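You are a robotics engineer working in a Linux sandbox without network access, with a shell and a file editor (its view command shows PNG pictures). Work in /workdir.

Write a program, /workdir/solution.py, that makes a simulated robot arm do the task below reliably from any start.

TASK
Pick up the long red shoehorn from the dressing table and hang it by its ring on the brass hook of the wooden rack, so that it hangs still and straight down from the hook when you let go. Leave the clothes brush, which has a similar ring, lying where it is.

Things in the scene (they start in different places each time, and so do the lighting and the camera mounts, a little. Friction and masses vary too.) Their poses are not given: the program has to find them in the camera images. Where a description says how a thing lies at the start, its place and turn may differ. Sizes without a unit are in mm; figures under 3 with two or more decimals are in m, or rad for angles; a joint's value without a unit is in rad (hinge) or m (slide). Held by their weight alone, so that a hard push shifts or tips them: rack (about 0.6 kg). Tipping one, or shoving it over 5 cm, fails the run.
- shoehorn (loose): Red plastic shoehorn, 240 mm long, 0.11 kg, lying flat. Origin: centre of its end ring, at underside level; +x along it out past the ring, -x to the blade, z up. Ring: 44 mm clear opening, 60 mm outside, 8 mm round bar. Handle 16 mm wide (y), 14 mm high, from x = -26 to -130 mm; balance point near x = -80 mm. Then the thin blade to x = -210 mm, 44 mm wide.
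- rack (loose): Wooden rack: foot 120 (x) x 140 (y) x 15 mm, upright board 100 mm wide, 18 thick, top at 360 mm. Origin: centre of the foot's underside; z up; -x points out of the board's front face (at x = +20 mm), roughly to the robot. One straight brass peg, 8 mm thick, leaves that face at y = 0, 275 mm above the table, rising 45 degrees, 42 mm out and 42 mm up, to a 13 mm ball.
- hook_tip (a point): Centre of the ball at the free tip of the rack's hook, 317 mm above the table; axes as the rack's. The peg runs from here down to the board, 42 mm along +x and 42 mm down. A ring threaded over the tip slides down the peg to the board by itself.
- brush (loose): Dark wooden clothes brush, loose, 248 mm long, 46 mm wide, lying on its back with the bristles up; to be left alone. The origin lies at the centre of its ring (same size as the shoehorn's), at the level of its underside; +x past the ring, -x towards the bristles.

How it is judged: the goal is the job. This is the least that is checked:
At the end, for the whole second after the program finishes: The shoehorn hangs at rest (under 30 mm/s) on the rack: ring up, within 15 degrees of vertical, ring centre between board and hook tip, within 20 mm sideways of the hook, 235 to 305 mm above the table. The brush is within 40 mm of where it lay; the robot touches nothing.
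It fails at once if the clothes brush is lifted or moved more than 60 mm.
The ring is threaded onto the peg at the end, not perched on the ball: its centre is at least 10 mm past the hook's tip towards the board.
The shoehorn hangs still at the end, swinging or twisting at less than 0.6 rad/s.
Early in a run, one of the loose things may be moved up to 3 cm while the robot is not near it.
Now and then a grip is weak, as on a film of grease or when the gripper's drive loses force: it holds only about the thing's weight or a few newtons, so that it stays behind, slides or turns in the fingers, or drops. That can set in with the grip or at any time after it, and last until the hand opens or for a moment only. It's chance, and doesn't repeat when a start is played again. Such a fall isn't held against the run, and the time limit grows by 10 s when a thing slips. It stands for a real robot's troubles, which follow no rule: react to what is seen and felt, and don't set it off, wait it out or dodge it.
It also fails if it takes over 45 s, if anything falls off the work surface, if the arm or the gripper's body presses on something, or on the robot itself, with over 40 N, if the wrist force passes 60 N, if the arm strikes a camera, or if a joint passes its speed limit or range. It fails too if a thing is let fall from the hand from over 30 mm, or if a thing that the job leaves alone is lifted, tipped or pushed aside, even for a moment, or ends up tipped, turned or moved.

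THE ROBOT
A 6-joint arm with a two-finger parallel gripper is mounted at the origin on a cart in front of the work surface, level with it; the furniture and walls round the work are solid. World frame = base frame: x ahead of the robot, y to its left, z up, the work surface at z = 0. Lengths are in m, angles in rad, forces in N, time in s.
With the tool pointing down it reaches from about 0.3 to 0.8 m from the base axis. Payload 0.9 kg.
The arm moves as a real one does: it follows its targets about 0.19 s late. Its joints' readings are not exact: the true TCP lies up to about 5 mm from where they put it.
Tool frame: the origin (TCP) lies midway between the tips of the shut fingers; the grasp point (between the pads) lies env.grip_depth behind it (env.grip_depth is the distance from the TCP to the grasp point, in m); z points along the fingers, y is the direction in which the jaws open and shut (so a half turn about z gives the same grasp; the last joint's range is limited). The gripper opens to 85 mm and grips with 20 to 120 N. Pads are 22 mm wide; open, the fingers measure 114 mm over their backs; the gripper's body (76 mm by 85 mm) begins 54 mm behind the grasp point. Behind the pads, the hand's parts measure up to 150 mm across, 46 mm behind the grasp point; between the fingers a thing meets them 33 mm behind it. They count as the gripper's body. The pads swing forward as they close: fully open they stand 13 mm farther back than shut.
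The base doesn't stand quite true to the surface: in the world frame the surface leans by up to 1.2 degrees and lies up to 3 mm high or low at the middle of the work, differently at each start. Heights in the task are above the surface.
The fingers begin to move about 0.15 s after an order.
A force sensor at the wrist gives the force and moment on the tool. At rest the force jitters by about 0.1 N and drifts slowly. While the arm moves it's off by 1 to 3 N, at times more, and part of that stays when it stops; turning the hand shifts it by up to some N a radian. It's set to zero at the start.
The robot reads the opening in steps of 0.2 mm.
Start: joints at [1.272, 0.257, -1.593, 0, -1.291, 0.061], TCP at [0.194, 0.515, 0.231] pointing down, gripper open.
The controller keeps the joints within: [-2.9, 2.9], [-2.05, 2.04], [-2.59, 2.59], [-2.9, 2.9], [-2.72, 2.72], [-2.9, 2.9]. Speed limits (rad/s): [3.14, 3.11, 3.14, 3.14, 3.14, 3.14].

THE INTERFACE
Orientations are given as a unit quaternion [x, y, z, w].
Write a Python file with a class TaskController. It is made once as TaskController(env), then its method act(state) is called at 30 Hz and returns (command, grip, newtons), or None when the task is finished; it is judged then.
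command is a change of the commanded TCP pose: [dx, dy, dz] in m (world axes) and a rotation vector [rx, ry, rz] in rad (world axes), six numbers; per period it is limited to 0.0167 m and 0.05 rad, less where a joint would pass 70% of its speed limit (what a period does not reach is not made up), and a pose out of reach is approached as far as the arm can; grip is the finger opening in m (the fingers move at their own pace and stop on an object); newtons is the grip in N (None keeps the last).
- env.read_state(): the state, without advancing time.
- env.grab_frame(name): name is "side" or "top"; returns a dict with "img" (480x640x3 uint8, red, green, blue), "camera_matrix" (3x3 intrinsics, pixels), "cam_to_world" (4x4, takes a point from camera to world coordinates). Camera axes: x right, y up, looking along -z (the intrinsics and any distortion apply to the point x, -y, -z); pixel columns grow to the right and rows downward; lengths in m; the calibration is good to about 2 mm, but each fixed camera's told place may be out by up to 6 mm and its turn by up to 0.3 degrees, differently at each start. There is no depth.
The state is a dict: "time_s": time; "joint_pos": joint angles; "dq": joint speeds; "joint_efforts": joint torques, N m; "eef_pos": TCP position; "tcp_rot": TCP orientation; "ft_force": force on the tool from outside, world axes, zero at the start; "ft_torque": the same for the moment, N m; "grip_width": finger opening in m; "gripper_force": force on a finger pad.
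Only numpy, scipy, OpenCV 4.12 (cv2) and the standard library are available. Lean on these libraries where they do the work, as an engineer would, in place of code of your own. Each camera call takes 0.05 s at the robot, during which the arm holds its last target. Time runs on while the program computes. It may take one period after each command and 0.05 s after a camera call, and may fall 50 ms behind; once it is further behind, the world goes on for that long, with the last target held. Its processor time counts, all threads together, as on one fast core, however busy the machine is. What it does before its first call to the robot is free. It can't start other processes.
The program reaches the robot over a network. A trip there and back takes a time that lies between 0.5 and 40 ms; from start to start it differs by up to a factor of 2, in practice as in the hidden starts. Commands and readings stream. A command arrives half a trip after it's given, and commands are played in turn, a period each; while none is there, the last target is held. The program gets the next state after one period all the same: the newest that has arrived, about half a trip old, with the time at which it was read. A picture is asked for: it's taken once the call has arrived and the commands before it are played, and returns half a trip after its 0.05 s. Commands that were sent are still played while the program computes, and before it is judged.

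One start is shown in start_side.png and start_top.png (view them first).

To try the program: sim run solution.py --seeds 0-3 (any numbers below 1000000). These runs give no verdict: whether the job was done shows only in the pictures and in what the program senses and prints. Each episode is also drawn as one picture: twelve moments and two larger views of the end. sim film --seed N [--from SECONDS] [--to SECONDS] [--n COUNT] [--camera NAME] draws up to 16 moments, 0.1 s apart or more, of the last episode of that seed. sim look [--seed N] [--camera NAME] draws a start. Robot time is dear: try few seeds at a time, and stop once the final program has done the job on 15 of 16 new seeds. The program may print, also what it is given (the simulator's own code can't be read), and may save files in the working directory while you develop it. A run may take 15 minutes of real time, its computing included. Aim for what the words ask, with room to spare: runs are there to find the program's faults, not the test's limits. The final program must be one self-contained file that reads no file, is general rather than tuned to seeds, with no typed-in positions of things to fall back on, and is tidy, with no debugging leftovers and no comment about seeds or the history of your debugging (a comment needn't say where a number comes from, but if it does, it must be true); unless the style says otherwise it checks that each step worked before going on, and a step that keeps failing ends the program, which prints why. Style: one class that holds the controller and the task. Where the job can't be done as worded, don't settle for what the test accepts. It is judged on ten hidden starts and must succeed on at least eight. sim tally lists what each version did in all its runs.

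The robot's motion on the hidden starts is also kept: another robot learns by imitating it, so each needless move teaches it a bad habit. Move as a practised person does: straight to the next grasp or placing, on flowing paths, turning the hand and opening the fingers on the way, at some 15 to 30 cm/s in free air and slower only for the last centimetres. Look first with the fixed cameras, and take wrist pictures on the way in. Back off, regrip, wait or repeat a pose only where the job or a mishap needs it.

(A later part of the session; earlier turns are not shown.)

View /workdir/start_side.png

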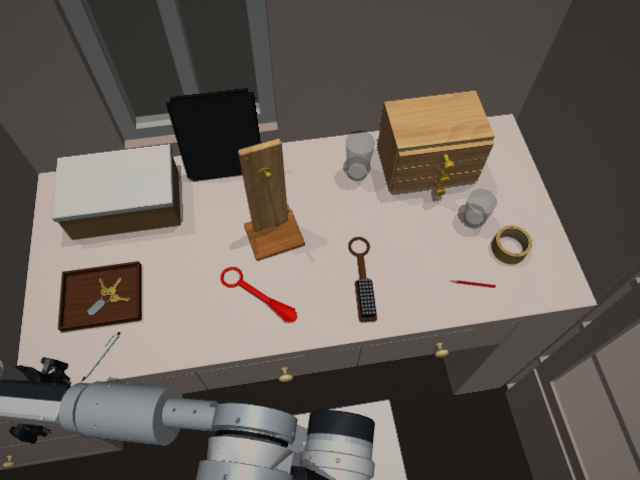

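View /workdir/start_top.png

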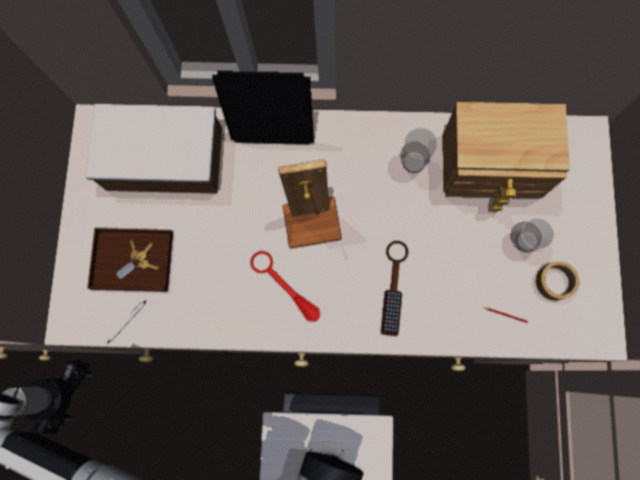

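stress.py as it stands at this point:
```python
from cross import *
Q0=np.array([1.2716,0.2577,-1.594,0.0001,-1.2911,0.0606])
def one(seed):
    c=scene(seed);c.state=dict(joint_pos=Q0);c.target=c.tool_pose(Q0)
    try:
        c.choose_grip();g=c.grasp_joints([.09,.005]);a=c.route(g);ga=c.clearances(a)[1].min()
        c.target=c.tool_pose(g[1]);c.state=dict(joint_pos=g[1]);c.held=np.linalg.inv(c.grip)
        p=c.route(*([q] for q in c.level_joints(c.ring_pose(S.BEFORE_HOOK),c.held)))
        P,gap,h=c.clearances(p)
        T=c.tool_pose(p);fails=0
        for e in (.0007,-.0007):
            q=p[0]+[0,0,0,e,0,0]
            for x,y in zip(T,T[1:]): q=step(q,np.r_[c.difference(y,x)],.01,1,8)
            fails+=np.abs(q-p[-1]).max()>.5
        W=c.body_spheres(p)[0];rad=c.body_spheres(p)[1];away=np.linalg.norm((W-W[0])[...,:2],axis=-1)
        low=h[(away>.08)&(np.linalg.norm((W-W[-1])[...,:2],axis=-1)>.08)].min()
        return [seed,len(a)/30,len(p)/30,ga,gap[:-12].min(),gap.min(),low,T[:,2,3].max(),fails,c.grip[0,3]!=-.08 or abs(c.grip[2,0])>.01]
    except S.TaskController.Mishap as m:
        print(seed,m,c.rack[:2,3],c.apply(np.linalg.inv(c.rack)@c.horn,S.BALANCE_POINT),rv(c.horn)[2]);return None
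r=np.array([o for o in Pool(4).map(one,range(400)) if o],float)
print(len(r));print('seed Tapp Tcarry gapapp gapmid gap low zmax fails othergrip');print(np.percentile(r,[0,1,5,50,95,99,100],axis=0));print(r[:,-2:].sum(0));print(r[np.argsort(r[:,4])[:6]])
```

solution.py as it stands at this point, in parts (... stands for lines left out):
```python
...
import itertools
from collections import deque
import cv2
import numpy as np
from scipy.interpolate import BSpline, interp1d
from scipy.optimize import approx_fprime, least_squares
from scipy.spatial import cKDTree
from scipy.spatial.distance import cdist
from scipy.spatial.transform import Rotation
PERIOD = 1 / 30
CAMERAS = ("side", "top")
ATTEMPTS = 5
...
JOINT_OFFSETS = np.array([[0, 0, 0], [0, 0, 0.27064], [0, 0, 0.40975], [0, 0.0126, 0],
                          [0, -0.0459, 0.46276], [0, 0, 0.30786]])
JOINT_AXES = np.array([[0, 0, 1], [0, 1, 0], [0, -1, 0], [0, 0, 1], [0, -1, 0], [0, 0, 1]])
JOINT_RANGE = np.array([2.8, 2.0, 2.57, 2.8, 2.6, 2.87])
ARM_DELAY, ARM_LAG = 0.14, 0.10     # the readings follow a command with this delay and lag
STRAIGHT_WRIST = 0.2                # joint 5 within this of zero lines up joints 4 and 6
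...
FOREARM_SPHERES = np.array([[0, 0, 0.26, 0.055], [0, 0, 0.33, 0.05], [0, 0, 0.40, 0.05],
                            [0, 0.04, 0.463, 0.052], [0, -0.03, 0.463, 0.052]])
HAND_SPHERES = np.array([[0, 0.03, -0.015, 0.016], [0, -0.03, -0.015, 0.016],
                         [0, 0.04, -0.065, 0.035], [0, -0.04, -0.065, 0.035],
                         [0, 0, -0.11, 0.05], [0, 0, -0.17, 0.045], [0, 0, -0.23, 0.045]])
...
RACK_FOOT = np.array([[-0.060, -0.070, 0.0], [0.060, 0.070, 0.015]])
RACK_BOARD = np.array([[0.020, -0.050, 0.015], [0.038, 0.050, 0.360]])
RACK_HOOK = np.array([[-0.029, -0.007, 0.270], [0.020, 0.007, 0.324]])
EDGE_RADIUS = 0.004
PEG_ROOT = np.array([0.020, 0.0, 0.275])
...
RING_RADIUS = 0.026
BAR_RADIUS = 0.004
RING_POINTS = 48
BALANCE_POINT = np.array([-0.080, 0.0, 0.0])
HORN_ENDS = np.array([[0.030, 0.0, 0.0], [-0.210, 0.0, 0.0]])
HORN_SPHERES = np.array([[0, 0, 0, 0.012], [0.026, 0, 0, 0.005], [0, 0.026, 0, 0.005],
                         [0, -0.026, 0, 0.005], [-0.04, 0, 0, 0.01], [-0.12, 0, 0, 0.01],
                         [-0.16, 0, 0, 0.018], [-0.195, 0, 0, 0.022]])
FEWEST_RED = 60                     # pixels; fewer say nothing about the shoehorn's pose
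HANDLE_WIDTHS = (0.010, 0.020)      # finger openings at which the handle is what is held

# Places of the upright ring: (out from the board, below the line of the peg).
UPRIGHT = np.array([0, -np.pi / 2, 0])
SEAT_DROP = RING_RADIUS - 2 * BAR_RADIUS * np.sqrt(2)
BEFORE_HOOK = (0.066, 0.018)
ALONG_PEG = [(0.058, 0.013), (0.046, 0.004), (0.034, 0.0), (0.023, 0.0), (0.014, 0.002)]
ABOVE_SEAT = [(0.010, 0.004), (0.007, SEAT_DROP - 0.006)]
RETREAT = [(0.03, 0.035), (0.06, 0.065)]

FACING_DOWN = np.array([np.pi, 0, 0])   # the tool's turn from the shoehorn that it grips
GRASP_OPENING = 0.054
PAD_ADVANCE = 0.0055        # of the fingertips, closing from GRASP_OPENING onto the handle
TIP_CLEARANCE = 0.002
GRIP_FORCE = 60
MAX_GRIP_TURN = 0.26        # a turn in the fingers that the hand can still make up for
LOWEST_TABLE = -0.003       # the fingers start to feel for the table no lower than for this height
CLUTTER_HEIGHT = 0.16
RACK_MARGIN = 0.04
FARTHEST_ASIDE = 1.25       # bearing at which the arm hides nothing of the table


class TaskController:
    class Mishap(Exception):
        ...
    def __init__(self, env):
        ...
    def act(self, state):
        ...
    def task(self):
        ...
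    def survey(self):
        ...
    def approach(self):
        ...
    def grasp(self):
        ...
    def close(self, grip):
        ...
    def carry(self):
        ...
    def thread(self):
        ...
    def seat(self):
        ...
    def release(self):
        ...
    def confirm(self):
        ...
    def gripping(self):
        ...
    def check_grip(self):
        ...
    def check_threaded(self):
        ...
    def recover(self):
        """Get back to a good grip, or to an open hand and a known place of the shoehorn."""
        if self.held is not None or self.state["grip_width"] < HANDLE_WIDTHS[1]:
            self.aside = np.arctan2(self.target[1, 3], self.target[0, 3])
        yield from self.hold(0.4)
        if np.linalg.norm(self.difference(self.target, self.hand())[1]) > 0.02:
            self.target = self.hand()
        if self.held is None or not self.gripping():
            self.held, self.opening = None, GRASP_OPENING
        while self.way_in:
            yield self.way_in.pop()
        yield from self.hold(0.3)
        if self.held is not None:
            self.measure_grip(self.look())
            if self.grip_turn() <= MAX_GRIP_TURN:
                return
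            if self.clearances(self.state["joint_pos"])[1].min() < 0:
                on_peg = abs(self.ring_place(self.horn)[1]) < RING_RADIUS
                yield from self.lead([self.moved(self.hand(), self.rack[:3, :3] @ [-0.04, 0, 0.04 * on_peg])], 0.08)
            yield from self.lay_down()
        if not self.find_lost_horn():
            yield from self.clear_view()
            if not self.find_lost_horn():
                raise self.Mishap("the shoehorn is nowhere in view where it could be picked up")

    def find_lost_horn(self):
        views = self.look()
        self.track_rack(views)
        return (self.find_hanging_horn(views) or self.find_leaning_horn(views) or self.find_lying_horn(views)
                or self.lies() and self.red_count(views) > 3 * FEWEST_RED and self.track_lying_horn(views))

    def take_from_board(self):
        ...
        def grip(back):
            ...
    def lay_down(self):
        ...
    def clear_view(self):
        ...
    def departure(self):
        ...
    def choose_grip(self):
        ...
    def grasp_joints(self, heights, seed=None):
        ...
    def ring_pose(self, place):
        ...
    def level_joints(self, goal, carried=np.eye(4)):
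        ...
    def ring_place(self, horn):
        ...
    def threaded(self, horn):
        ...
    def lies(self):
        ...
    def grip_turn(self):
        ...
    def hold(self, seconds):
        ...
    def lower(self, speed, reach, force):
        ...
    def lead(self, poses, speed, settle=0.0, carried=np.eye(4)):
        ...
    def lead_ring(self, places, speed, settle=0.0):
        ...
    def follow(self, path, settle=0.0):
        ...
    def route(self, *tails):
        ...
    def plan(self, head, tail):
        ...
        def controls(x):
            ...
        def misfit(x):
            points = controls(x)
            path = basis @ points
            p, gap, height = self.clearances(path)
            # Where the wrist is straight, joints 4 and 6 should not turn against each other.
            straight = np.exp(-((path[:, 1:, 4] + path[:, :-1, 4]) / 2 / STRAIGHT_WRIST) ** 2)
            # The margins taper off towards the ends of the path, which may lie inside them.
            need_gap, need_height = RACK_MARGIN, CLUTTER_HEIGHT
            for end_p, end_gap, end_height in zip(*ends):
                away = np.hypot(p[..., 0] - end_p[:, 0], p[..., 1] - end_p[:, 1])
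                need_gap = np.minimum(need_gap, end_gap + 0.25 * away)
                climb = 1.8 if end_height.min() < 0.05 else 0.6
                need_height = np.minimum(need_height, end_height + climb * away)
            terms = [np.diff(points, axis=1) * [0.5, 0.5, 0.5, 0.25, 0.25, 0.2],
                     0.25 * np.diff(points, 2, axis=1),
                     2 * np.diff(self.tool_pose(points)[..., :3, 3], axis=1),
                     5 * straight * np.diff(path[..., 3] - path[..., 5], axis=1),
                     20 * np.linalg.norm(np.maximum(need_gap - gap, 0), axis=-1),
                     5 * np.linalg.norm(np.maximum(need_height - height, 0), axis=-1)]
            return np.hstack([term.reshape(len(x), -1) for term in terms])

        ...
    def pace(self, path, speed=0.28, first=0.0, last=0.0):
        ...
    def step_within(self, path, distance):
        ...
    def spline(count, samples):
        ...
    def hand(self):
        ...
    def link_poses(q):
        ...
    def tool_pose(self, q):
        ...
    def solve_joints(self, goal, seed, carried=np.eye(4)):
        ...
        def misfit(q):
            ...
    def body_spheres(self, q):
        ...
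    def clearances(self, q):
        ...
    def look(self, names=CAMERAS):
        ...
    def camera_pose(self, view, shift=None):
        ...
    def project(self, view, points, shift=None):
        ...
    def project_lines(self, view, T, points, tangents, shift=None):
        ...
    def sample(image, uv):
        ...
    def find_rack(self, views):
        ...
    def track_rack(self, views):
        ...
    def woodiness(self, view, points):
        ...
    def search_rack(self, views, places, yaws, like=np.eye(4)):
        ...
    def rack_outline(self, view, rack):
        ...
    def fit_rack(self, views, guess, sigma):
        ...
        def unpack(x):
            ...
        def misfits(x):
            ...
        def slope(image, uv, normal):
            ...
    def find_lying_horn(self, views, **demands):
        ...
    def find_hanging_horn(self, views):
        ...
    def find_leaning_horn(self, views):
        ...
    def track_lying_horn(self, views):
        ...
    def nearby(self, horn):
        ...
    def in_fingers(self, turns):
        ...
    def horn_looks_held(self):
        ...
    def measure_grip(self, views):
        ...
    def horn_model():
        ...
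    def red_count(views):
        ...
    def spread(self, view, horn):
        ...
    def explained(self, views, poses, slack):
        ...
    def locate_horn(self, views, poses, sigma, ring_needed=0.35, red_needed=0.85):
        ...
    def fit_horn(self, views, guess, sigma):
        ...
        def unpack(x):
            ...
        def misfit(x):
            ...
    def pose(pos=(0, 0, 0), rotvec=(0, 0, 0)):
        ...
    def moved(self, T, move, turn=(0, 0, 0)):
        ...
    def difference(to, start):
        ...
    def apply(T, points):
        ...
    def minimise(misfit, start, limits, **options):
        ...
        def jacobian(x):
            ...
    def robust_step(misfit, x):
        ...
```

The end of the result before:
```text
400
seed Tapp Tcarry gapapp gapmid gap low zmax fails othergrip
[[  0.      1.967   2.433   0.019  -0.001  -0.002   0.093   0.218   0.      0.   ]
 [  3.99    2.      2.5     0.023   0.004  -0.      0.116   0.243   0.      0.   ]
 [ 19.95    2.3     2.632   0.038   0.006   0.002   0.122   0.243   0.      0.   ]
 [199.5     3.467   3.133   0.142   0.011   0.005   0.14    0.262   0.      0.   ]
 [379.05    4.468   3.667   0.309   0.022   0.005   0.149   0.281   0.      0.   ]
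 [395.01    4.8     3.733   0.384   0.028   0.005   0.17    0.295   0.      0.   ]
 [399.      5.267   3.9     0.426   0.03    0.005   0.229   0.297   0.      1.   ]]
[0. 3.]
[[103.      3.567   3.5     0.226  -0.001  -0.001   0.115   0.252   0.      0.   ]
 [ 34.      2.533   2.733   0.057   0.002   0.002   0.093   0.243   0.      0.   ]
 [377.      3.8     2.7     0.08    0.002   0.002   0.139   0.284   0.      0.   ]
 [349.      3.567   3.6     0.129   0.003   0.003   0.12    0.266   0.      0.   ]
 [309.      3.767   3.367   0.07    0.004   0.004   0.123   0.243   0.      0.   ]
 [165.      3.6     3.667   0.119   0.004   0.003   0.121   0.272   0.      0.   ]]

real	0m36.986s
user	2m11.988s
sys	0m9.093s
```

```bash
cd /workdir; python3 - <<'E'
s=open('solution.py').read()
def rep(a,b):
    global s
    assert s.count(a)==1,(s.count(a),a); s=s.replace(a,b)
rep("BEFORE_HOOK = (0.066, 0.018)\nALONG_PEG = [(0.058, 0.013),","BEFORE_HOOK = (0.074, 0.027)\nALONG_PEG = [(0.061, 0.016),")
rep("end_gap + 0.25 * away)","end_gap + 0.3 * np.hypot(away, p[..., 2] - end_p[:, 2]))")
rep("# the fingers start to feel for the table no lower than for this height","# a lower reading of the table's height is not trusted")
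rep("""< 0.0012:
                return
""","""< 0.0012:
                print("The shoehorn hangs still on the peg.")
                return
""")
rep("""        \"\"\"Grip a shoehorn that has fallen and leans against the board, and draw it out from under the hook.\"\"\"""","""        \"\"\"Grip a fallen shoehorn that leans against the board, and draw it out from under the hook.\"\"\"""")
rep("""            if self.clearances(self.state["joint_pos"])[1].min() < 0:
                on_peg = abs(self.ring_place(self.horn)[1]) < RING_RADIUS
                yield from self.lead([self.moved(self.hand(), self.rack[:3, :3] @ [-0.04, 0, 0.04 * on_peg])], 0.08)
            yield from self.lay_down()
""","""            yield from self.back_off()
            yield from self.lay_down()
""")
rep("    def find_lost_horn(self):\n",'''    def back_off(self):
        """If the held shoehorn touches the rack, draw it away: along the peg if it is round it."""
        if self.clearances(self.state["joint_pos"])[1].min() < 0:
            rise = 0.04 if abs(self.ring_place(self.horn)[1]) < RING_RADIUS else 0
            yield from self.lead([self.moved(self.hand(), self.rack[:3, :3] @ [-0.04, 0, rise])], 0.08)

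    def find_lost_horn(self):
''')
open('solution.py','w').write(s)
E
export OMP_NUM_THREADS=1 OPENBLAS_NUM_THREADS=1; python3 stress.py | head -12; awk 'length>115{print FILENAME": "FNR": "length}' solution.py; sed -n '484,$p' solution.py
```

```text
400
seed Tapp Tcarry gapapp gapmid gap low zmax fails othergrip
[[  0.      1.967   2.433   0.02    0.007   0.002   0.109   0.217   0.      0.   ]
 [  3.99    2.      2.5     0.026   0.009   0.007   0.119   0.242   0.      0.   ]
 [ 19.95    2.3     2.633   0.038   0.014   0.009   0.125   0.242   0.      0.   ]
 [199.5     3.467   3.1     0.142   0.02    0.013   0.139   0.263   0.      0.   ]
 [379.05    4.5     3.633   0.309   0.03    0.013   0.15    0.287   0.      0.   ]
 [395.01    4.8     3.733   0.384   0.035   0.013   0.188   0.296   0.      0.   ]
 [399.      5.267   3.933   0.426   0.037   0.013   0.374   0.311   0.      1.   ]]
[0. 3.]
[[103.      3.567   3.567   0.226   0.007   0.007   0.119   0.266   0.      0.   ]
 [349.      3.567   3.7     0.129   0.008   0.008   0.12    0.275   0.      0.   ]
solution.py: 726: 116
solution.py: 791: 119
solution.py: 811: 120
        head, tail, free = np.array(head), np.array(tail), 4
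        basis = self.spline(len(head) + free + len(tail), 36)
        ends = self.clearances(np.array([head[0], tail[-1]]))

        def controls(x):
            first, last = (np.broadcast_to(c, (len(x),) + c.shape) for c in (head, tail))
            return np.concatenate([first, x.reshape(len(x), free, 6), last], axis=1)

        def misfit(x):
            points = controls(x)
            path = basis @ points
            p, gap, height = self.clearances(path)
            # Where the wrist is straight, joints 4 and 6 should not turn against each other.
            straight = np.exp(-((path[:, 1:, 4] + path[:, :-1, 4]) / 2 / STRAIGHT_WRIST) ** 2)
            # The margins taper off towards the ends of the path, which may lie inside them.
            need_gap, need_height = RACK_MARGIN, CLUTTER_HEIGHT
            for end_p, end_gap, end_height in zip(*ends):
                away = np.hypot(p[..., 0] - end_p[:, 0], p[..., 1] - end_p[:, 1])
                need_gap = np.minimum(need_gap, end_gap + 0.3 * np.hypot(away, p[..., 2] - end_p[:, 2]))
                climb = 1.8 if end_height.min() < 0.05 else 0.6
                need_height = np.minimum(need_height, end_height + climb * away)
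            terms = [np.diff(points, axis=1) * [0.5, 0.5, 0.5, 0.25, 0.25, 0.2],
                     0.25 * np.diff(points, 2, axis=1),
                     2 * np.diff(self.tool_pose(points)[..., :3, 3], axis=1),
                     5 * straight * np.diff(path[..., 3] - path[..., 5], axis=1),
                     20 * np.linalg.norm(np.maximum(need_gap - gap, 0), axis=-1),
                     5 * np.linalg.norm(np.maximum(need_height - height, 0), axis=-1)]
            return np.hstack([term.reshape(len(x), -1) for term in terms])

        # The first guess bows up and back towards the base, away from the rack.
        share = np.linspace(0, 1, free + 2)[1:-1, None]
        bow = min(1, np.abs(tail[0] - head[-1]).max()) * np.array([0, -0.35, -0.15, 0, 0, 0])
        start = head[-1] + share * (tail[0] - head[-1]) + np.sin(np.pi * share) * bow
        fit = self.minimise(misfit, start.ravel(), np.tile(JOINT_RANGE, free), max_nfev=20, ftol=5e-3)
        return fit.cost, self.spline(basis.shape[1], 150) @ controls(fit.x[None])[0]

    def pace(self, path, speed=0.28, first=0.0, last=0.0):
        """The path resampled to one point per period, within speed limits and easing in and out.

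        `first` and `last` are the shares of full pace at its two ends.
        """
        tool = self.tool_pose(path)
        turns = Rotation.from_matrix(tool[:, :3, :3])
        needs = [np.linalg.norm(np.diff(tool[:, :3, 3], axis=0), axis=1) / speed,
                 (turns[1:] * turns[:-1].inv()).magnitude() / min(1.35, 8 * speed),
                 np.abs(np.diff(path, axis=0)).max(1) / min(1.7, 12 * speed)]
        at_full_pace = np.r_[0, np.cumsum(np.linalg.norm(needs, 6, axis=0) + 1e-4)]
        ramp = min(0.55, 0.75 * np.sqrt(at_full_pace[-1]))
        times = np.arange(0, at_full_pace[-1] + ramp * (1 - (first + last) / 2) + PERIOD, PERIOD / 4)
        rise, fall = (np.sin(np.pi / 2 * np.clip(t / ramp, 0, 1)) ** 2 for t in (times, times[::-1]))
        progress = np.cumsum((first + (1 - first) * rise) * (last + (1 - last) * fall))
        progress = progress[::-4][::-1] / progress[-1] * at_full_pace[-1]
        return np.column_stack([np.interp(progress, at_full_pace, joint) for joint in path.T])

    def step_within(self, path, distance):
        """The step of a path from which on the tool stays within a distance of its end."""
        tool = self.tool_pose(path)[:, :3, 3]
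        return np.flatnonzero(np.linalg.norm(tool - tool[-1], axis=1) > distance).max(initial=0)

    @staticmethod
    def spline(count, samples):
        """The matrix that takes `count` control points to samples along their B-spline."""
        degree = min(3, count - 1)
        knots = np.r_[[0] * degree, np.linspace(0, 1, count - degree + 1), [1] * degree]
        return BSpline(knots, np.eye(count), degree)(np.linspace(0, 1, samples))

    # ---------------------------------------------------------------- the arm's geometry

    def hand(self):
        return self.pose(self.state["eef_pos"], Rotation.from_quat(self.state["tcp_rot"]).as_rotvec())

    @staticmethod
    def link_poses(q):
        """The six links' poses for joints q (... x 6); the last is the tool's."""
        angles = np.asarray(q, float) + [0, 0, 0, 0, 0, np.pi]
        links = np.zeros(angles.shape + (4, 4))
        turns = Rotation.from_rotvec((angles[..., None] * JOINT_AXES).reshape(-1, 3))
        links[..., :3, :3] = turns.as_matrix().reshape(angles.shape + (3, 3))
        links[..., :3, 3] = JOINT_OFFSETS
        links[..., 3, 3] = 1
        return list(itertools.accumulate(np.moveaxis(links, -3, 0), np.matmul))

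    def tool_pose(self, q):
        return self.link_poses(q)[-1]

    def solve_joints(self, goal, seed, carried=np.eye(4)):
        """Joints that bring the tool, or what it carries, to `goal`.

        Where a joint's range forbids that, the turn about the vertical gives way.
        """
        def misfit(q):
            T = self.tool_pose(q) @ carried
            turn = T[:, :3, :3] @ goal[:3, :3].T
            yaw = np.arctan2(turn[:, 1, 0] - turn[:, 0, 1], turn[:, 0, 0] + turn[:, 1, 1])
            return np.c_[T[:, :3, 3] - goal[:3, 3], 0.3 * (turn[:, :, 2] - [0, 0, 1]), 0.015 * yaw]

        fit = self.minimise(misfit, seed, JOINT_RANGE, max_nfev=60, xtol=1e-5, ftol=1e-4, gtol=1e-10)
        if np.abs(fit.fun[:6]).max() > 0.004:
            raise self.Mishap("a pose is out of reach")
        return fit.x

    def body_spheres(self, q):
        """Centres and radii of spheres that cover the forearm, the hand and what it holds."""
        links = self.link_poses(q)
        parts = [(links[3], FOREARM_SPHERES), (links[5], HAND_SPHERES)]
        if self.held is not None:
            parts.append((links[5] @ self.held, HORN_SPHERES))
        centres = np.concatenate([self.apply(T, spheres[:, :3]) for T, spheres in parts], axis=-2)
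        return centres, np.concatenate([spheres[:, 3] for _, spheres in parts])

    def clearances(self, q):
        """Each body sphere's centre in the rack's frame, its gap to the rack, and to the table."""
        centres, radii = self.body_spheres(q)
        p = self.apply(np.linalg.inv(self.rack), centres.reshape(-1, 3)).T.copy()
        gap = np.inf
        for low, high in (RACK_BOARD, RACK_HOOK):
            d = np.maximum(low[:, None] - p, p - high[:, None])
            gap = np.minimum(gap, np.linalg.norm(np.maximum(d, 0), axis=0) + np.minimum(d.max(0), 0))
        p = p.T.reshape(centres.shape)
        return p, gap.reshape(centres.shape[:-1]) - radii, p[..., 2] - radii

    # ---------------------------------------------------------------- the cameras

    def look(self, names=CAMERAS):
        """Take pictures; each view also lists its pure red pixels, which wood has none of."""
        views = [dict(self.env.grab_frame(name), name=name) for name in names]
        self.state = self.env.read_state()
        for view in views:
            excess = cv2.transform(view["img"], np.array([[0.675, -1, 0], [0.675, -2.5, 1.5]]))
            view["mask"] = cv2.inRange(excess, (7, 7), (255, 255)) & ~np.uint8(self.other_red[view["name"]])
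            red = cv2.findNonZero(view["mask"])
            view["red"] = np.zeros((0, 2), int) if red is None else red[:, 0]
        return views

    def camera_pose(self, view, shift=None):
        return view["cam_to_world"] @ (self.shifts[view["name"]] if shift is None else shift)

    def project(self, view, points, shift=None):
        T, K = self.camera_pose(view, shift), view["camera_matrix"]
        p = (points - T[:3, 3]) @ (T[:3, :3] * [1, -1, -1])
        return p[..., :2] / p[..., 2:] * K.diagonal()[:2] + K[:2, 2]

    def project_lines(self, view, T, points, tangents, shift=None):
        """Pixels of points on a body's lines, and the lines' unit normals in the picture."""
        uv = self.project(view, self.apply(T, points), shift)
        t = self.project(view, self.apply(T, points + 0.001 * tangents), shift) - uv
        return uv, t[:, ::-1] * [1, -1] / np.linalg.norm(t, axis=1, keepdims=True)

    @staticmethod
    def sample(image, uv):
        """The image's values at an n x m array of pixels."""
        return cv2.remap(image, uv.astype(np.float32), None, cv2.INTER_LINEAR,
                         borderMode=cv2.BORDER_REPLICATE).astype(np.float32)

    # ---------------------------------------------------------------- seeing the rack

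    def find_rack(self, views):
        """Find the rack, and by its edges the errors of the camera mounts."""
        grid = np.mgrid[0.3:0.95:0.008, -0.5:0.5:0.008, 0:1].reshape(3, -1).T
        spine = np.array([[-0.03, 0, 0.015], [0.02, 0, 0.1], [0.02, 0, 0.2], [0.025, 0, 0.34]])
        least = np.min([self.woodiness(view, grid[:, None] + spine).min(1) for view in views], axis=0)
        guess = self.search_rack(views, grid[np.argsort(-least)[:400]], np.radians(np.arange(-45, 46, 5)))
        sigma = [[0.1, 0.1, 0.003, 0.01, 0.01, 0.5]] + [[0.003] * 3 + [0.0025] * 3] * len(views)
        self.shifts = {name: np.eye(4) for name in CAMERAS}
        rack, shifts, shares = self.fit_rack(views, guess, sigma)
        if min(shares) < 0.6:
            raise self.Mishap("the rack is not to be seen")
        self.rack, self.shifts = rack, shifts

    def track_rack(self, views):
        """Follow the rack if it has been moved; the arm may hide much of it."""
        grid = self.rack[:3, 3] + np.mgrid[-0.04:0.041:0.008, -0.04:0.041:0.008, 0:1].reshape(3, -1).T
        guess = self.search_rack(views, grid, np.radians(np.arange(-20, 21, 5)), self.rack)
        rack, _, shares = self.fit_rack(views, guess, [[0.02, 0.02, 0, 0, 0, 0.2]])
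        unmoved = self.fit_rack(views, self.rack, np.zeros((1, 6)))[2]
        if max(shares) > 0.45 and sum(shares) > sum(unmoved) + 0.12:
            self.rack = rack

    def woodiness(self, view, points):
        if "soft" not in view:
            view["soft"] = cv2.GaussianBlur(view["img"], (0, 0), 1.2)
        red, _, blue = np.moveaxis(self.sample(view["soft"], self.project(view, points)), -1, 0)
        return (red - blue) / (red + blue + 15)

    def search_rack(self, views, places, yaws, like=np.eye(4)):
        """The place, and turn from `like`, at which the rack's outline best parts wood from the rest."""
        pairs = []
        for s in (-1, 1):
            pairs += [([0.022, s * 0.040, z], [0.029, s * 0.064, z]) for z in np.linspace(0.16, 0.34, 5)]
            pairs += [([x, s * 0.059, 0.015], [x, s * 0.083, 0.008]) for x in (-0.045, -0.02, 0.005)]
        for y in np.linspace(-0.05, 0.05, 5):
            pairs += [([-0.048, y, 0.015], [-0.074, y, 0]), ([0.028, 0.7 * y, 0.36], [0.05, 0.7 * y, 0.36])]
        turns = [like[:3, :3] @ self.pose(rotvec=[0, 0, yaw])[:3, :3] for yaw in yaws]
        scores = np.zeros((len(turns), len(places)))
        for (score, turn), view in itertools.product(zip(scores, turns), views):
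            wood = self.woodiness(view, places[:, None] + np.reshape(pairs, (-1, 3)) @ turn.T)
            score += np.clip((wood[:, ::2] - wood[:, 1::2]) / 0.2, -1, 1).mean(1)
        i, j = np.unravel_index(scores.argmax(), scores.shape)
        return self.pose(places[j], Rotation.from_matrix(turns[i]).as_rotvec())

    def rack_outline(self, view, rack):
        """Points on the rack's rounded edges that show clearly in a view, and their directions."""
        eye = self.apply(np.linalg.inv(rack), self.camera_pose(view)[:3, 3])
        points, tangents = [], []
        for box, axis, i, j in itertools.product((RACK_BOARD, RACK_FOOT), range(3), (-1, 1), (-1, 1)):
            along, a, b = np.roll(np.eye(3), -axis, axis=0) * [[1], [i], [j]]
            half = (box[1] - box[0]) / 2
            middle = box.mean(0) + (a + b) * (half - EDGE_RADIUS)
            faces_seen = sum((eye - middle) @ face > 0 for face in (a, b))
            if faces_seen == 1:
                out = np.cross(along, eye - middle)
                out *= np.sign(out @ (a + b))
            elif faces_seen == 2 and box is RACK_BOARD and axis != 2:
                out = a + b
            else:
                continue
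            steps = np.arange(0.007 - half[axis], half[axis] - 0.006, 0.014 if axis == 2 else 0.007)
            edge = middle + EDGE_RADIUS * out / np.linalg.norm(out) + steps[:, None] * along
            edge = edge[edge[:, 2] > 0.09] if box is RACK_BOARD else edge[edge[:, 0] < 0.015]
            points += list(edge)
            tangents += [along] * len(edge)
        return np.array(points), np.array(tangents)

    def fit_rack(self, views, guess, sigma):
        """Fit the rack's outline to the edges in the pictures.

        `sigma` is how far the rack's pose may give and, in further rows, each camera's.
        Returns the pose, the cameras' errors, and for each view the share of the outline found.
        """
        sigma = np.array(sigma)
        names = [view["name"] for view in views]

        def unpack(x):
            rack, *shifts = [self.pose(d[:3], d[3:]) for d in x.reshape(sigma.shape) * sigma]
            return guess @ rack, {**self.shifts, **dict(zip(names, shifts))}

        def misfits(x):
            rack, shifts = unpack(x)
            return [((self.project(view, self.apply(rack, p), shifts[view["name"]]) - uv) * n).sum(1) / 0.6
                    for view, (p, n, uv) in zip(views, matches)]

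        def slope(image, uv, normal):
            return np.linalg.norm(self.sample(image, uv + normal / 2) - self.sample(image, uv - normal / 2), axis=2)

        outlines = [self.rack_outline(view, guess) for view in views]
        images = [cv2.GaussianBlur(view["img"], (0, 0), 0.7) for view in views]
        slides = np.mgrid[-7:8, -7:8].reshape(2, -1).T
        steps = np.arange(-2.25, 2.3, 0.25)
        x = np.zeros(sigma.size)
        for first in (True, False, False) if sigma.any() else (False,):
            rack, shifts = unpack(x)
            matches = []
            for view, image, (points, tangents) in zip(views, images, outlines):
                uv, normal = self.project_lines(view, rack, points, tangents, shifts[view["name"]])
                if first:
                    # Board and foot are each slid into place as a whole, lest near edges be mixed up.
                    strength = np.sqrt(slope(image, uv + slides[:, None], normal))
                    for part in (points[:, 2] > 0.05, points[:, 2] <= 0.05):
                        uv[part] += slides[strength[:, part].sum(1).argmax()]
                profile = slope(image, uv + steps[:, None, None] * normal, normal)
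                k = profile.argmax(0)
                ok = (profile.max(0) > 8) & (k > 0) & (k < len(steps) - 1)
                matches.append((points[ok], normal[ok], (uv + steps[k, None] * normal)[ok]))
            x = self.robust_step(lambda x: np.concatenate(misfits(x)), x)
        return *unpack(x), [np.sum(np.abs(r) < 1.5) / len(p) for r, (p, _) in zip(misfits(x), outlines)]

    # ---------------------------------------------------------------- seeing the shoehorn

    def find_lying_horn(self, views, **demands):
        """Look for the shoehorn on the table, along the largest red patch."""
        poses = []
        for view in views:
            thick = cv2.morphologyEx(view["mask"], cv2.MORPH_OPEN, np.ones((4, 4), np.uint8))
            count, labels, stats, _ = cv2.connectedComponentsWithStats(thick)
            if count < 2:
                continue
            rows, cols = np.nonzero(labels == 1 + stats[1:, cv2.CC_STAT_AREA].argmax())
            T = self.camera_pose(view)
            rays = np.c_[cols, rows, np.ones(len(rows))] @ np.linalg.inv(view["camera_matrix"]).T
            rays = rays * [1, -1, -1] @ T[:3, :3].T
            points = T[:3, 3] + rays * (self.rack[2, 3] + BAR_RADIUS - T[2, 3]) / rays[:, 2:]
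            centre = points.mean(0)
            axis = np.linalg.svd(points - centre, full_matrices=False)[2][0]
            for turn in np.add.outer([0, np.pi], [-0.1, 0, 0.1]).ravel():
                frame = self.pose(centre, [0, 0, np.arctan2(axis[1], axis[0]) + turn])
                poses += [frame @ self.pose([x, 0, 0]) for x in np.arange(0.02, 0.2, 0.006)]
        if not poses:
            return False
        horn = self.locate_horn(views, poses, [0.02, 0.02, 0.004, 0.02, 0.02, 0.2], **demands)
        if horn is None or horn[2, 3] > 0.06 or horn[2, 2] < 0.9:
            return False
        self.horn = horn
        return True

    def find_hanging_horn(self, views):
        poses = [self.ring_pose((out, SEAT_DROP)) @ self.pose(rotvec=[0, 0, swing])
                 for out in (0.005, 0.02, 0.035) for swing in (-0.15, 0, 0.15)]
        horn = self.locate_horn(views, poses, [0.005, 0.005, 0.005, 0.1, 0.05, 0.1])
        if horn is None or not self.threaded(horn) or horn[:3, 0] @ self.rack[:3, 2] < np.cos(0.2):
            return False
        self.horn = horn
        return True

    def find_leaning_horn(self, views):
        """Look for the shoehorn standing on its blade, with its ring against the board."""
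        poses = [self.rack @ self.pose([RACK_BOARD[0, 0] - 0.01, y, 0.01 - HORN_ENDS[1, 0] * np.cos(lean)],
                                       UPRIGHT + [0, lean, 0]) @ self.pose(rotvec=[0, 0, slant])
                 for y in np.linspace(-0.05, 0.05, 9) for lean in (0.1, 0.25, 0.4, 0.55) for slant in (-0.15, 0, 0.15)]
        horn = self.locate_horn(views, poses, [0.01, 0.01, 0.01, 0.1, 0.1, 0.1])
        if horn is None or horn[2, 0] < 0.7 or not 0.14 < horn[2, 3] < 0.245:
            return False
        self.horn = horn
        return True

    def track_lying_horn(self, views):
        """Follow the lying shoehorn by what shows of it round the hand; False if it is gone."""
        if self.explained(views, self.horn[None], 2)[0] > 0.96:
            return True
        horn = self.locate_horn(views, self.nearby(self.horn), [0.01, 0.01, 0, 0, 0, 0.1], ring_needed=0)
        if horn is not None:
            self.horn = horn
        return self.explained(views, self.horn[None], 2)[0] > 0.7

    def nearby(self, horn):
        """A stack of poses a few centimetres round that of the lying shoehorn."""
        centre = self.pose(BALANCE_POINT)
        turns = np.array([self.pose(rotvec=[0, 0, yaw]) for yaw in np.linspace(-0.3, 0.3, 5)])
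        slides = np.array([self.pose([x, y, 0]) for x, y in itertools.product(np.linspace(-0.036, 0.036, 7), repeat=2)])
        return (horn @ centre @ slides[:, None] @ turns @ np.linalg.inv(centre)).reshape(-1, 4, 4)

    def in_fingers(self, turns):
        """A stack of poses to which the shoehorn could have slid, and turned about the pads."""
        turns = np.array([self.pose(rotvec=[0, turn, 0]) for turn in turns])
        slides = np.array([self.pose([x - self.held[0, 3], 0, 0]) for x in np.arange(0.03, 0.14, 0.006)])
        return (self.hand() @ turns[:, None] @ self.held @ slides).reshape(-1, 4, 4)

    def horn_looks_held(self):
        """A quick look in passing: is the shoehorn still as straight in the fingers as it was?"""
        views = self.look(["top"])
        if self.red_count(views) < 2 * FEWEST_RED:
            return True
        horn = self.locate_horn(views, self.in_fingers([0]), [0.01, 0.01, 0.01, 0.02, 0.08, 0.02], ring_needed=0)
        return horn is not None and horn[:3, 0] @ (self.hand() @ self.held)[:3, 0] > np.cos(0.2)

    def measure_grip(self, views):
        """Measure how the shoehorn sits in the fingers of the resting hand."""
        for turns, give in (([0], 0.05), (np.arange(-0.9, 0.91, 0.1), 0.1)):
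            horn = self.locate_horn(views, self.in_fingers(turns), [0.01, 0.01, 0.01, 0.01, give, 0.01])
            if horn is not None:
                self.horn, self.held = horn, np.linalg.inv(self.hand()) @ horn
                return
        raise self.Mishap("the ring is not to be seen in the fingers")

    @staticmethod
    def horn_model():
        """Points along the ring and the shaft, with their tangents and half widths."""
        angle = np.linspace(0, 2 * np.pi, RING_POINTS, endpoint=False)
        circle = np.c_[np.cos(angle), np.sin(angle), 0 * angle]
        x = np.arange(-0.032, -0.202, -0.004)
        shaft = np.c_[x, 0 * x, np.interp(x, [-0.15, -0.12], [0, 0.003])]
        return (np.vstack([RING_RADIUS * circle, shaft]),
                np.vstack([np.cross([0, 0, 1], circle), np.tile([1, 0, 0], (len(x), 1))]),
                np.r_[np.full(RING_POINTS, BAR_RADIUS), np.interp(x, [-0.195, -0.125], [0.021, 0.008])])

    @staticmethod
    def red_count(views):
        return sum(len(view["red"]) for view in views)

    def spread(self, view, horn):
        """The shoehorn's half widths in pixels."""
        depth = np.linalg.norm(horn[:3, 3] - self.camera_pose(view)[:3, 3])
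        return self.half_widths * view["camera_matrix"][0, 0] / depth

    def explained(self, views, poses, slack):
        """For each pose in a stack, the share of the red pixels that the shoehorn there covers.

        Only what is seen counts, so parts that the arm hides do no harm.
        """
        stride = 1 + self.red_count(views) // 100
        covered = []
        for view in views:
            uv = self.project(view, self.apply(poses, self.line[::2]))
            beyond = np.full((len(poses), len(view["red"][::stride])), np.inf)
            for points, spread in zip(uv.swapaxes(0, 1), self.spread(view, poses[0])[::2]):
                beyond = np.minimum(beyond, cdist(points, view["red"][::stride]) - spread)
            covered.append(np.clip(1 - (beyond - 1) / slack, 0, 1))
        return np.hstack(covered).mean(1)

    def locate_horn(self, views, poses, sigma, ring_needed=0.35, red_needed=0.85):
        """Pick the best of some poses and refine it; None unless the result fits the pictures."""
        if self.red_count(views) < FEWEST_RED:
            return None
        poses = np.asarray(poses)
        horn = self.fit_horn(views, poses[self.explained(views, poses, 8).argmax()], sigma)
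        ring = self.apply(horn, self.line[None, :RING_POINTS])
        ring_seen = max(self.sample(view["mask"], self.project(view, ring)).mean() / 255 for view in views)
        fits = all(self.explained([view], horn[None], 2)[0] > red_needed
                   for view in views if self.red_count([view]) >= FEWEST_RED / 2)
        return horn if fits and ring_seen >= ring_needed else None

    def fit_horn(self, views, guess, sigma):
        """Fit the shoehorn's centre line to the red pixels; `sigma` is how far the pose may give."""
        def unpack(x):
            return guess @ self.pose(*np.reshape(x * sigma, (2, 3)))

        def misfit(x):
            line = self.apply(unpack(x), self.line)
            return np.concatenate([((self.project(view, line)[k] - uv) * n).sum(1)
                                   for view, (k, n, uv) in zip(views, matches)])

        x = np.zeros(6)
        for slack in (7, 5, 4, 3, 2, 1.5, 1.5):
            matches = []
            for view in views:
                uv, normal = self.project_lines(view, unpack(x), self.line, self.tangents)
                spread = self.spread(view, guess)
                distance, k = cKDTree(uv).query(view["red"])
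                near = distance < spread[k] + slack
                matches.append((k[near], (normal / spread[:, None])[k[near]], view["red"][near]))
            x = self.robust_step(misfit, x)
        return unpack(x)

    # ---------------------------------------------------------------- poses and fitting

    @staticmethod
    def pose(pos=(0, 0, 0), rotvec=(0, 0, 0)):
        T = np.eye(4)
        T[:3, :3] = cv2.Rodrigues(np.array(rotvec, float))[0]
        T[:3, 3] = pos
        return T

    def moved(self, T, move, turn=(0, 0, 0)):
        """A pose shifted, and turned about its own origin, along the world's axes."""
        result = self.pose(T[:3, 3] + move, turn)
        result[:3, :3] = result[:3, :3] @ T[:3, :3]
        return result

    @staticmethod
    def difference(to, start):
        return to[:3, 3] - start[:3, 3], Rotation.from_matrix(to[:3, :3] @ start[:3, :3].T).as_rotvec()

    @staticmethod
    def apply(T, points):
        """Points moved by a pose, or by each of a stack of poses."""
        turned = points @ np.swapaxes(T[..., :3, :3], -1, -2)
        return turned + (T[..., None, :3, 3] if T.ndim > 2 else T[:3, 3])

    @staticmethod
    def minimise(misfit, start, limits, **options):
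        """Bounded least squares for a misfit that takes a stack of points at once."""
        def jacobian(x):
            values = misfit(np.vstack([x, x + 1e-6 * np.eye(len(x))]))
            return (values[1:] - values[0]).T / 1e-6

        return least_squares(lambda x: misfit(x[None])[0], np.clip(start, 1e-3 - limits, limits - 1e-3),
                             jacobian, bounds=(-limits, limits), **options)

    @staticmethod
    def robust_step(misfit, x):
        """Improve x, whose prior is a unit Gaussian, on a misfit in units of its noise."""
        r = misfit(x)
        if len(r) < len(x):
            return x
        J = approx_fprime(x, misfit, 1e-4)
        step = np.zeros_like(x)
        for _ in range(4):
            weighted = J.T / (1 + ((r + J @ step) / 1.5) ** 2)
            step = -np.linalg.solve(weighted @ J + np.eye(len(x)), weighted @ r + x)
        return x + step
```

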